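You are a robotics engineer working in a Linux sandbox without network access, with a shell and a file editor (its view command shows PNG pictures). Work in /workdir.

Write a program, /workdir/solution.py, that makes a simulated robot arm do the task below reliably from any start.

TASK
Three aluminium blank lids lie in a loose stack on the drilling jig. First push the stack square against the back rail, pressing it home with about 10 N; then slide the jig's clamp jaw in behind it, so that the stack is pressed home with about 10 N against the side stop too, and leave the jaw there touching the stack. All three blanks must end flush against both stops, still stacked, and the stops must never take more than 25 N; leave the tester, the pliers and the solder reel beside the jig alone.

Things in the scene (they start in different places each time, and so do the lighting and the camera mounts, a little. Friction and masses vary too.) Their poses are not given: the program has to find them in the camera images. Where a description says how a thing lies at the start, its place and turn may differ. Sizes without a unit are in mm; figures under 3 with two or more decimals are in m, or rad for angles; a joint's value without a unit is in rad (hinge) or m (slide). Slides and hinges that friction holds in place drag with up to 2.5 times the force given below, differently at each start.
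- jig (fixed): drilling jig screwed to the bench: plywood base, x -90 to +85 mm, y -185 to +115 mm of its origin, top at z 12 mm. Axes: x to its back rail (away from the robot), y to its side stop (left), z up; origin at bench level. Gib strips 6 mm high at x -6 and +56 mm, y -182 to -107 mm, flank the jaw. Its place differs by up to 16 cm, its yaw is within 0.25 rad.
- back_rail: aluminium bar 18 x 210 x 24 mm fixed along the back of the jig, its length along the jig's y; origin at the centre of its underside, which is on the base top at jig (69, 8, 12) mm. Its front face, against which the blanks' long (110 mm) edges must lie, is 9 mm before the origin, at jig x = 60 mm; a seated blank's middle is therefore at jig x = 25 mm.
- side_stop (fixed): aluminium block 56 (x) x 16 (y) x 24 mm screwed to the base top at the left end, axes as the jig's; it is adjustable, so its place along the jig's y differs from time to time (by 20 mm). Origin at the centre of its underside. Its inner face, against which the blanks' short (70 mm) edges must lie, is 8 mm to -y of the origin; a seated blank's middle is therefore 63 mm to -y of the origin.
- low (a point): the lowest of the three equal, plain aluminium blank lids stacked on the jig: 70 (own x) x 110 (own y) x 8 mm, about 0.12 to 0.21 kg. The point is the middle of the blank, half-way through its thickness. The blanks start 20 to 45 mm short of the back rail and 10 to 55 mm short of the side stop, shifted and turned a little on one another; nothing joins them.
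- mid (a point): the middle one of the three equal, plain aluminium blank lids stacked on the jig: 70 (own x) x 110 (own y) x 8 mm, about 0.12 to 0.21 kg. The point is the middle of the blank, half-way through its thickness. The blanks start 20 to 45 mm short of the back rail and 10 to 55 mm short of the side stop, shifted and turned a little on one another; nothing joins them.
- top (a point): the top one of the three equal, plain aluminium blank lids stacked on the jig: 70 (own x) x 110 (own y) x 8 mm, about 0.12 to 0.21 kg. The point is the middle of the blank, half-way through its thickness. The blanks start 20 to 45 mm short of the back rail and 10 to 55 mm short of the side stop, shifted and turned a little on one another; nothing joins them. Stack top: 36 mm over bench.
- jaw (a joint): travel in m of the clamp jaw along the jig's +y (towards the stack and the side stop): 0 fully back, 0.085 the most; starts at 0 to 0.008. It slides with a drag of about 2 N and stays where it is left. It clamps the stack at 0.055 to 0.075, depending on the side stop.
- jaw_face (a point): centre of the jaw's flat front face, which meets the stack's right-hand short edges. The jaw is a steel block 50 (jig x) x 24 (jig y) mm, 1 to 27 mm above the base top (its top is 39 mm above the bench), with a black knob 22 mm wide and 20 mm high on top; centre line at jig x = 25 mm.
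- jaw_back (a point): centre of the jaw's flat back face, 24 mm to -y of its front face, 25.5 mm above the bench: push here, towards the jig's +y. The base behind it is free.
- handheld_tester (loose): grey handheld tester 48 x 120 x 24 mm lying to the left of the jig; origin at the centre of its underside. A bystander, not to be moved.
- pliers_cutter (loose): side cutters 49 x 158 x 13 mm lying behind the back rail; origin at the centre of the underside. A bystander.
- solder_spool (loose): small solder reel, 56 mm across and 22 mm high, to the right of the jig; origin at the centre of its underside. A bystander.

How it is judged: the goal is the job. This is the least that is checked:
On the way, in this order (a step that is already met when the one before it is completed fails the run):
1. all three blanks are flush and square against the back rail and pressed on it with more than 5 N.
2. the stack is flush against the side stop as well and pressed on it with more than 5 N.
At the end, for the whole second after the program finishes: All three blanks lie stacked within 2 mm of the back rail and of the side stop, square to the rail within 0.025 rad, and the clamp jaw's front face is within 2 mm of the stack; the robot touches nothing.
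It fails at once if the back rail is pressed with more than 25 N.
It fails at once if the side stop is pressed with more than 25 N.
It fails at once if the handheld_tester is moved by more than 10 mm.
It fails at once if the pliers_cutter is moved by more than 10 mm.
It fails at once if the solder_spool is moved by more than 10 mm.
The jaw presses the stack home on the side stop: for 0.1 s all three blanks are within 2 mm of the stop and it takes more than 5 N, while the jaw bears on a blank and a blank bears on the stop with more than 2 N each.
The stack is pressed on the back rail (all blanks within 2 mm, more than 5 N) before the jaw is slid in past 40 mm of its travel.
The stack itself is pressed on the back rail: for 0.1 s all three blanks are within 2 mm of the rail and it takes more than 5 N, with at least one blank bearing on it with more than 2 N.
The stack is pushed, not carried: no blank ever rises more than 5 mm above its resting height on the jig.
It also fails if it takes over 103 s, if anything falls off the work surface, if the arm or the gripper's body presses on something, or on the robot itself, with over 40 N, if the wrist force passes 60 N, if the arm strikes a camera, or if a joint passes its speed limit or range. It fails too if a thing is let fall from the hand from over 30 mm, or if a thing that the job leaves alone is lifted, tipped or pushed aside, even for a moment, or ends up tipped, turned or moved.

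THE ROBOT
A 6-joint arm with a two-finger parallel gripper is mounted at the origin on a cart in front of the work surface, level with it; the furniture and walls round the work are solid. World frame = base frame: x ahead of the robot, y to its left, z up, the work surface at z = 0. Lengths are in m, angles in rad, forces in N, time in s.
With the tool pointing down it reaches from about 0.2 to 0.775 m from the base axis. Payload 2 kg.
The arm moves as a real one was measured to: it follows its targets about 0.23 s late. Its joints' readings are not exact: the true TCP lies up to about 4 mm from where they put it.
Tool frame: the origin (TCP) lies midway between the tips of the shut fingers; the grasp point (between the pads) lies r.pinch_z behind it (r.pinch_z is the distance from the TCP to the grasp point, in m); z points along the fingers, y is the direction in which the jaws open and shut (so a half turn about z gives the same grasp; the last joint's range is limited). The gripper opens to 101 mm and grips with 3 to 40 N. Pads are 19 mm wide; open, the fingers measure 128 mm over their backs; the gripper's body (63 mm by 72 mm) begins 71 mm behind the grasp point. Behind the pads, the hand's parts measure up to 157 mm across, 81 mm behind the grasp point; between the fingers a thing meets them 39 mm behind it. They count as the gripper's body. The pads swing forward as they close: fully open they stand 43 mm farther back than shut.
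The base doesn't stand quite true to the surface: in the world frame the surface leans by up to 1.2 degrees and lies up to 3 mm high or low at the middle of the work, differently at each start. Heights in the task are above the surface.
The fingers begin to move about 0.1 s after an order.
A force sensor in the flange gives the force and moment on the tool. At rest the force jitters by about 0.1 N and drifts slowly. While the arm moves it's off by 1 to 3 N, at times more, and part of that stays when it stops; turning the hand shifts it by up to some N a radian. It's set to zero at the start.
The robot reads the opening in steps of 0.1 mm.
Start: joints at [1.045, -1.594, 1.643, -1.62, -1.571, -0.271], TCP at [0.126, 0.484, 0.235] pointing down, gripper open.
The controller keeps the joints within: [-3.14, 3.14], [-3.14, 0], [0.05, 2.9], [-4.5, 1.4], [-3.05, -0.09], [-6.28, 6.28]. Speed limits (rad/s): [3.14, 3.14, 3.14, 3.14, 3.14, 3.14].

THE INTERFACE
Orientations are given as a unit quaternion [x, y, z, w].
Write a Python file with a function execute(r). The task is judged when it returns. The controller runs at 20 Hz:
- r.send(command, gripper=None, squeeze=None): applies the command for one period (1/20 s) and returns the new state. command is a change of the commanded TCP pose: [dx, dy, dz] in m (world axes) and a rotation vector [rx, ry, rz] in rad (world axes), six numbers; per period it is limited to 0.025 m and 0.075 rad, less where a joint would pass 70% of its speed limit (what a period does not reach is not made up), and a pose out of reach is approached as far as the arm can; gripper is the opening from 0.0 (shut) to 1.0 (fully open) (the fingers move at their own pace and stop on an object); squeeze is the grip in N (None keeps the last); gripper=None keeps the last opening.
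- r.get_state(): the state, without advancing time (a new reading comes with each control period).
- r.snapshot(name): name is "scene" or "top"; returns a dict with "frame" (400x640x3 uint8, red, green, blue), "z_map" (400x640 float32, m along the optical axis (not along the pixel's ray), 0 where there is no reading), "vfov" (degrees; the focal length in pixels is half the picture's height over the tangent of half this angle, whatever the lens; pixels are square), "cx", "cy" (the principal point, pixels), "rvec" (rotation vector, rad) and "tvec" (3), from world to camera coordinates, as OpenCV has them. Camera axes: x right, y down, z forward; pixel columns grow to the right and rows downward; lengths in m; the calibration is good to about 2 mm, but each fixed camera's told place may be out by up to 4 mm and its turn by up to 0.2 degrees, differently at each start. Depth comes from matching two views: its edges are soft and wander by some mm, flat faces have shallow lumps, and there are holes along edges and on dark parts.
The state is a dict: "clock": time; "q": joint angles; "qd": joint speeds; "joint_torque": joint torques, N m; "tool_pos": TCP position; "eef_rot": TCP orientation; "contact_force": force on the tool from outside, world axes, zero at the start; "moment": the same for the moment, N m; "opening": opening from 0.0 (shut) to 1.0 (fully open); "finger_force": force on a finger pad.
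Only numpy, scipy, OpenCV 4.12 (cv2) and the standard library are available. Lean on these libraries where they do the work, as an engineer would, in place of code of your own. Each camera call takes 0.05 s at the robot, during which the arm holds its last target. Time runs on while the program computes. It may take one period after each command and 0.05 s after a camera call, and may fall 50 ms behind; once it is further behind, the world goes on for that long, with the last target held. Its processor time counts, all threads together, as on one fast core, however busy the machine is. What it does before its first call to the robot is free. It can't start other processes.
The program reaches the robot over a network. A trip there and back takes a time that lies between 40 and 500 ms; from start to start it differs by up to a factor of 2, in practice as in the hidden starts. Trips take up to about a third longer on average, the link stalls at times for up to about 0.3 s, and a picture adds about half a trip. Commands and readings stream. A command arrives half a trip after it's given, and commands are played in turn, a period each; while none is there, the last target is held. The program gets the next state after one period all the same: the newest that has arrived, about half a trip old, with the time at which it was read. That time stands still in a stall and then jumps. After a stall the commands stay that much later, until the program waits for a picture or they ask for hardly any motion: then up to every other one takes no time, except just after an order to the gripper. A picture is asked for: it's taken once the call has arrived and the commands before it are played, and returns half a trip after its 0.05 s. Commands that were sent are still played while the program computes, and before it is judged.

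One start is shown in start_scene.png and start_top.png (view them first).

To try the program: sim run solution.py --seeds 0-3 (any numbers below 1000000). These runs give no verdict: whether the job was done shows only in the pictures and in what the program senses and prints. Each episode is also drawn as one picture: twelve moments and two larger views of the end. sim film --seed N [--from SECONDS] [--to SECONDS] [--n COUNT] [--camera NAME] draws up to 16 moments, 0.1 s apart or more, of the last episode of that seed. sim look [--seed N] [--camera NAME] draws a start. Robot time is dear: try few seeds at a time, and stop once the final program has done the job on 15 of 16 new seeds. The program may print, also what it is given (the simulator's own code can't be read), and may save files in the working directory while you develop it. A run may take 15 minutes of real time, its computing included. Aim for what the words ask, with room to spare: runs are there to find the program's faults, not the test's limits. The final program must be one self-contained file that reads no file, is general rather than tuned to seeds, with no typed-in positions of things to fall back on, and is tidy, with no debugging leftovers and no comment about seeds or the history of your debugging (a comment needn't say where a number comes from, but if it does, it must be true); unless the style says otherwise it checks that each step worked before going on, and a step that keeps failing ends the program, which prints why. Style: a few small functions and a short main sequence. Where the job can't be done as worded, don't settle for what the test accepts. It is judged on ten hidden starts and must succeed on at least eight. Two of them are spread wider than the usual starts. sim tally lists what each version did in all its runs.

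View /workdir/start_scene.png

View /workdir/start_top.png

```bash
cd /workdir; ls -la; sim --help; sim run --help; nproc
```

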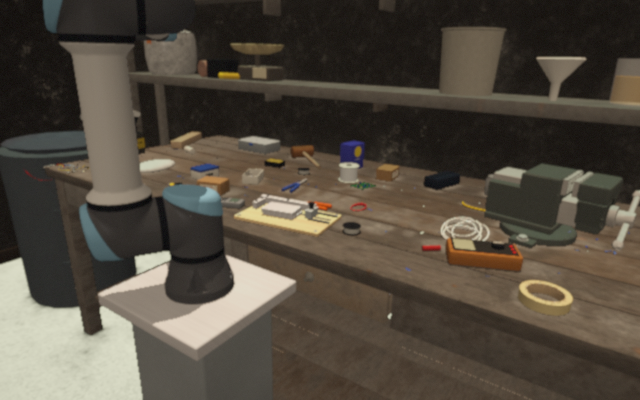

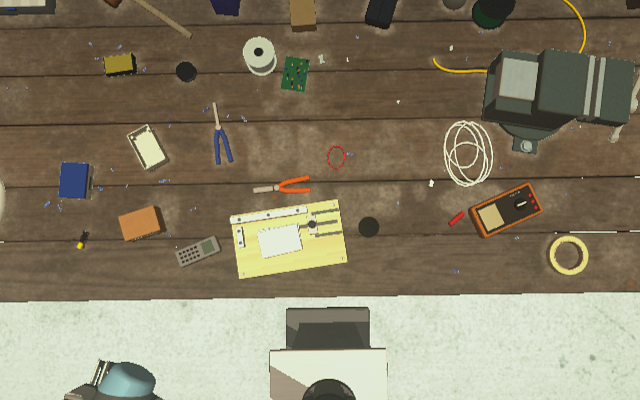

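```text
total 700
drwxr-xr-x  3 agent agent   4096 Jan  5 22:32 .
drwxr-xr-x 23 root  root    4096 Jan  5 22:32 ..
drwxr-xr-x  2 agent agent   4096 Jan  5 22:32 pics
-rw-r--r--  1 agent agent 339278 Jan  1  1970 start_scene.png
-rw-r--r--  1 agent agent 363980 Jan  1  1970 start_top.png
usage: sim [-h] {run,look,film,tally} ...

positional arguments:
  {run,look,film,tally}

options:
  -h, --help            show this help message and exit
usage: sim run [-h] [--seeds SEEDS] [--film] program

positional arguments:
  program

options:
  -h, --help     show this help message and exit
  --seeds SEEDS
  --film
4
```

```bash
cd /workdir; mkdir -p data; cat > grab.py <<'E'
import numpy as np, pickle, time
def execute(r):
    s=r.get_state(); print(s, r.pinch_z, [a for a in dir(r) if not a.startswith('_')])
    d={'top':[r.snapshot('top') for _ in range(4)],'scene':[r.snapshot('scene') for _ in range(2)]}
    print(r.send([0]*6)['clock'])
    print({k:v for k,v in d['top'][0].items() if k not in('frame','z_map')})
    n='data/g_%d.pkl'%(abs(d['top'][0]['tvec'][0])*1e7); print(n)
    pickle.dump(d,open(n,'wb'))
E
sim run grab.py --seeds 0-7; ls data pics
```

```text
seed 0: ran (3.17 s)
  peaks (forces smoothed over 0.04 s; joint_speed as a share of its limit): {'wrist_N': 0.02, 'joint_speed': 0.0}
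  printed:
    {'clock': 0.0, 'q': array([ 1.044696, -1.5939  ,  1.6434  , -1.6203  , -1.5708  , -0.271308]), 'qd': array([ 0.00103634, -0.00052783, -0.0020281 , -0.00073656, -0.00151714,
            0.00017111]), 'joint_torque': array([ 5.47402950e-02, -2.15173370e+01, -2.24696832e+01, -2.42715122e+00,
           -2.00201621e-02,  1.91168879e-02]), 'tool_pos': array([0.12601588, 0.4838526 , 0.23499387]), 'eef_rot': array([7.91215661e-01, 6.11537225e-01, 2.39362482e-06, 1.00835415e-06]), 'contact_force': array([0., 0., 0.]), 'moment': array([-5.97932999e-05, -8.41310832e-04,  5.08917672e-04]), 'finger_force': 0.0, 'opening': 1.0003174603174603} 0.015 ['Unreachable', 'get_state', 'pinch_z', 'send', 'snapshot']
    1.7083
    {'vfov': 43.465359579797884, 'cx': 323.36027823716586, 'cy': 203.07259284032148, 'rvec': array([ 2.17234658, -2.1644239 ,  0.09268213]), 'tvec': array([0.02712562, 0.57068465, 1.3151368 ])}
    data/g_271256.pkl
seed 1: ran (3.48 s)
  peaks (forces smoothed over 0.04 s; joint_speed as a share of its limit): {'wrist_N': 0.02, 'joint_speed': 0.0}
  printed:
    {'clock': 0.0, 'q': array([ 1.044696, -1.5939  ,  1.6434  , -1.6203  , -1.5708  , -0.271296]), 'qd': array([-0.00035454,  0.000325  , -0.00218079,  0.00038216,  0.00202588,
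            0.00163622]), 'joint_torque': array([-4.04362844e-01, -2.07944165e+01, -2.24968189e+01, -2.45222433e+00,
            1.91020876e-02,  4.43792342e-02]), 'tool_pos': array([0.12601588, 0.4838526 , 0.23499387]), 'eef_rot': array([7.91219331e-01, 6.11532477e-01, 2.39363087e-06, 1.00833978e-06]), 'contact_force': array([0., 0., 0.]), 'moment': array([0.00975127, 0.00650047, 0.00367439]), 'finger_force': 0.0, 'opening': 1.0003174603174603} 0.015 ['Unreachable', 'get_state', 'pinch_z', 'send', 'snapshot']
    1.9917
    {'vfov': 43.465359579797884, 'cx': 323.36027823716586, 'cy': 203.07259284032148, 'rvec': array([ 2.17726184, -2.21905205,  0.06854319]), 'tvec': array([0.01976206, 0.53991109, 1.33230807])}
    data/g_197620.pkl
seed 2: ran (3.71 s)
  peaks (forces smoothed over 0.04 s; joint_speed as a share of its limit): {'wrist_N': 0.03, 'joint_speed': 0.0}
  printed:
    {'clock': 0.0, 'q': array([ 1.044708, -1.5939  ,  1.6434  , -1.6203  , -1.5708  , -0.271296]), 'qd': array([-5.63600997e-04, -6.93220471e-04,  1.17544262e-03, -5.65582676e-05,
            1.50404384e-03, -1.39701249e-03]), 'joint_torque': array([ 1.66125042e-01, -2.18019911e+01, -2.24591901e+01, -2.42072145e+00,
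           -1.23304690e-02, -3.43190366e-02]), 'tool_pos': array([0.12601007, 0.48385412, 0.23499387]), 'eef_rot': array([7.91215661e-01, 6.11537225e-01, 2.39363692e-06, 1.00832542e-06]), 'contact_force': array([0., 0., 0.]), 'moment': array([-0.00014969,  0.00141665,  0.00106828]), 'finger_force': 0.0, 'opening': 1.0003174603174603} 0.015 ['Unreachable', 'get_state', 'pinch_z', 'send', 'snapshot']
    2.1917
    {'vfov': 43.465359579797884, 'cx': 323.36027823716586, 'cy': 203.07259284032148, 'rvec': array([ 2.13210658, -2.1968287 ,  0.08315264]), 'tvec': array([0.03291406, 0.55297827, 1.33676096])}
    data/g_329140.pkl
seed 3: ran (4.01 s)
  peaks (forces smoothed over 0.04 s; joint_speed as a share of its limit): {'wrist_N': 0.03, 'joint_speed': 0.0}
  printed:
    {'clock': 0.0, 'q': array([ 1.044696, -1.5939  ,  1.6434  , -1.6203  , -1.5708  , -0.271296]), 'qd': array([-0.00092254,  0.00103016,  0.00029872,  0.00122493, -0.00030194,
           -0.00083208]), 'joint_torque': array([ 5.32396427e-01, -2.19204563e+01, -2.24646671e+01, -2.36487580e+00,
            4.14630187e-02, -6.86264763e-03]), 'tool_pos': array([0.12601588, 0.4838526 , 0.23499387]), 'eef_rot': array([7.91219331e-01, 6.11532477e-01, 2.39363087e-06, 1.00833978e-06]), 'contact_force': array([0., 0., 0.]), 'moment': array([-0.00767663,  0.00120237,  0.00585209]), 'finger_force': 0.0, 'opening': 1.0003174603174603} 0.015 ['Unreachable', 'get_state', 'pinch_z', 'send', 'snapshot']
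    2.4583
    {'vfov': 43.465359579797884, 'cx': 323.36027823716586, 'cy': 203.07259284032148, 'rvec': array([ 2.15241322, -2.18044292,  0.09523628]), 'tvec': array([0.02490836, 0.55012137, 1.327222  ])}
    data/g_249083.pkl
seed 4: ran (3.82 s)
  peaks (forces smoothed over 0.04 s; joint_speed as a share of its limit): {'wrist_N': 0.02, 'joint_speed': 0.0}
  printed:
    {'clock': 0.0, 'q': array([ 1.044696, -1.5939  ,  1.6434  , -1.6203  , -1.5708  , -0.271296]), 'qd': array([ 0.00022022,  0.00089311, -0.00119464, -0.00070446, -0.00117276,
            0.00015779]), 'joint_torque': array([ -0.30264813, -20.88869835, -22.53384379,  -2.44121971,
            -0.06260684,  -0.02607354]), 'tool_pos': array([0.12601588, 0.4838526 , 0.23499387]), 'eef_rot': array([7.91219331e-01, 6.11532477e-01, 2.39363087e-06, 1.00833978e-06]), 'contact_force': array([0., 0., 0.]), 'moment': array([ 0.00136178, -0.00254697,  0.01191858]), 'finger_force': 0.0, 'opening': 1.0003174603174603} 0.015 ['Unreachable', 'get_state', 'pinch_z', 'send', 'snapshot']
    2.2917
    {'vfov': 43.465359579797884, 'cx': 323.36027823716586, 'cy': 203.07259284032148, 'rvec': array([ 2.14882469, -2.21657691,  0.10557059]), 'tvec': array([0.02470458, 0.57679545, 1.31511511])}
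    data/g_247045.pkl
seed 5: ran (3.89 s)
  peaks (forces smoothed over 0.04 s; joint_speed as a share of its limit): {'wrist_N': 0.02, 'joint_speed': 0.0}
  printed:
    {'clock': 0.0, 'q': array([ 1.044696, -1.5939  ,  1.6434  , -1.6203  , -1.5708  , -0.271308]), 'qd': array([ 0.0007138 ,  0.00233594, -0.00083186, -0.00198358,  0.00093717,
           -0.00048851]), 'joint_torque': array([ 7.08473429e-02, -2.19633787e+01, -2.25147147e+01, -2.37816775e+00,
           -7.63235899e-02,  2.21539499e-02]), 'tool_pos': array([0.12601588, 0.4838526 , 0.23499387]), 'eef_rot': array([7.91215661e-01, 6.11537225e-01, 2.39362482e-06, 1.00835415e-06]), 'contact_force': array([0., 0., 0.]), 'moment': array([-0.01147033, -0.00403424, -0.00097858]), 'finger_force': 0.0, 'opening': 1.0003174603174603} 0.015 ['Unreachable', 'get_state', 'pinch_z', 'send', 'snapshot']
    2.3583
    {'vfov': 43.465359579797884, 'cx': 323.36027823716586, 'cy': 203.07259284032148, 'rvec': array([ 2.14131523, -2.18296352,  0.09510819]), 'tvec': array([0.02420863, 0.56010089, 1.33339285])}
    data/g_242086.pkl
seed 6: ran (3.89 s)
  peaks (forces smoothed over 0.04 s; joint_speed as a share of its limit): {'wrist_N': 0.03, 'joint_speed': 0.0}
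  printed:
    {'clock': 0.0, 'q': array([ 1.044696, -1.5939  ,  1.6434  , -1.6203  , -1.5708  , -0.271296]), 'qd': array([-0.00105122,  0.00161626,  0.00010041, -0.0010877 , -0.00062605,
            0.00066825]), 'joint_torque': array([-3.61237074e-01, -2.10937957e+01, -2.25113088e+01, -2.38821024e+00,
            1.59017261e-02,  2.13163297e-02]), 'tool_pos': array([0.12601588, 0.4838526 , 0.23499387]), 'eef_rot': array([7.91219331e-01, 6.11532477e-01, 2.39363087e-06, 1.00833978e-06]), 'contact_force': array([0., 0., 0.]), 'moment': array([ 0.00141873, -0.00767613,  0.00529297]), 'finger_force': 0.0, 'opening': 1.0003174603174603} 0.015 ['Unreachable', 'get_state', 'pinch_z', 'send', 'snapshot']
    2.3583
    {'vfov': 43.465359579797884, 'cx': 323.36027823716586, 'cy': 203.07259284032148, 'rvec': array([ 2.20426758, -2.15477602,  0.07196396]), 'tvec': array([-0.00497251,  0.55089761,  1.35104605])}
    data/g_49725.pkl
seed 7: ran (3.98 s)
  peaks (forces smoothed over 0.04 s; joint_speed as a share of its limit): {'wrist_N': 0.02, 'joint_speed': 0.0}
  printed:
    {'clock': 0.0, 'q': array([ 1.044696, -1.5939  ,  1.6434  , -1.6203  , -1.5708  , -0.271308]), 'qd': array([-0.00086346,  0.00016784,  0.00037142, -0.00029042,  0.00213291,
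           -0.00130907]), 'joint_torque': array([  0.31819432, -21.99629436, -22.48623752,  -2.30302752,
            -0.04218511,  -0.06625226]), 'tool_pos': array([0.12601588, 0.4838526 , 0.23499387]), 'eef_rot': array([7.91215661e-01, 6.11537225e-01, 2.39362482e-06, 1.00835415e-06]), 'contact_force': array([0., 0., 0.]), 'moment': array([ 0.00904574, -0.00315296, -0.00835197]), 'finger_force': 0.0, 'opening': 1.0003174603174603} 0.015 ['Unreachable', 'get_state', 'pinch_z', 'send', 'snapshot']
    2.4417
    {'vfov': 43.465359579797884, 'cx': 323.36027823716586, 'cy': 203.07259284032148, 'rvec': array([ 2.16515851, -2.20093705,  0.1039859 ]), 'tvec': array([0.00217089, 0.54740738, 1.31275848])}
    data/g_21708.pkl
seed 0 drawn, picture: /workdir/pics/film_8_0.png
seed 1 drawn, picture: /workdir/pics/film_8_1.png
seed 2 drawn, picture: /workdir/pics/film_8_2.png
seed 3 drawn, picture: /workdir/pics/film_8_3.png
seed 4 drawn, picture: /workdir/pics/film_8_4.png
seed 5 drawn, picture: /workdir/pics/film_8_5.png
seed 6 drawn, picture: /workdir/pics/film_8_6.png
seed 7 drawn, picture: /workdir/pics/film_8_7.png
8 run
data:
g_197620.pkl
g_21708.pkl
g_242086.pkl
g_247045.pkl
g_249083.pkl
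g_271256.pkl
g_329140.pkl
g_49725.pkl

pics:
film_8_0.png
film_8_1.png
film_8_2.png
film_8_3.png
film_8_4.png
film_8_5.png
film_8_6.png
film_8_7.png
```

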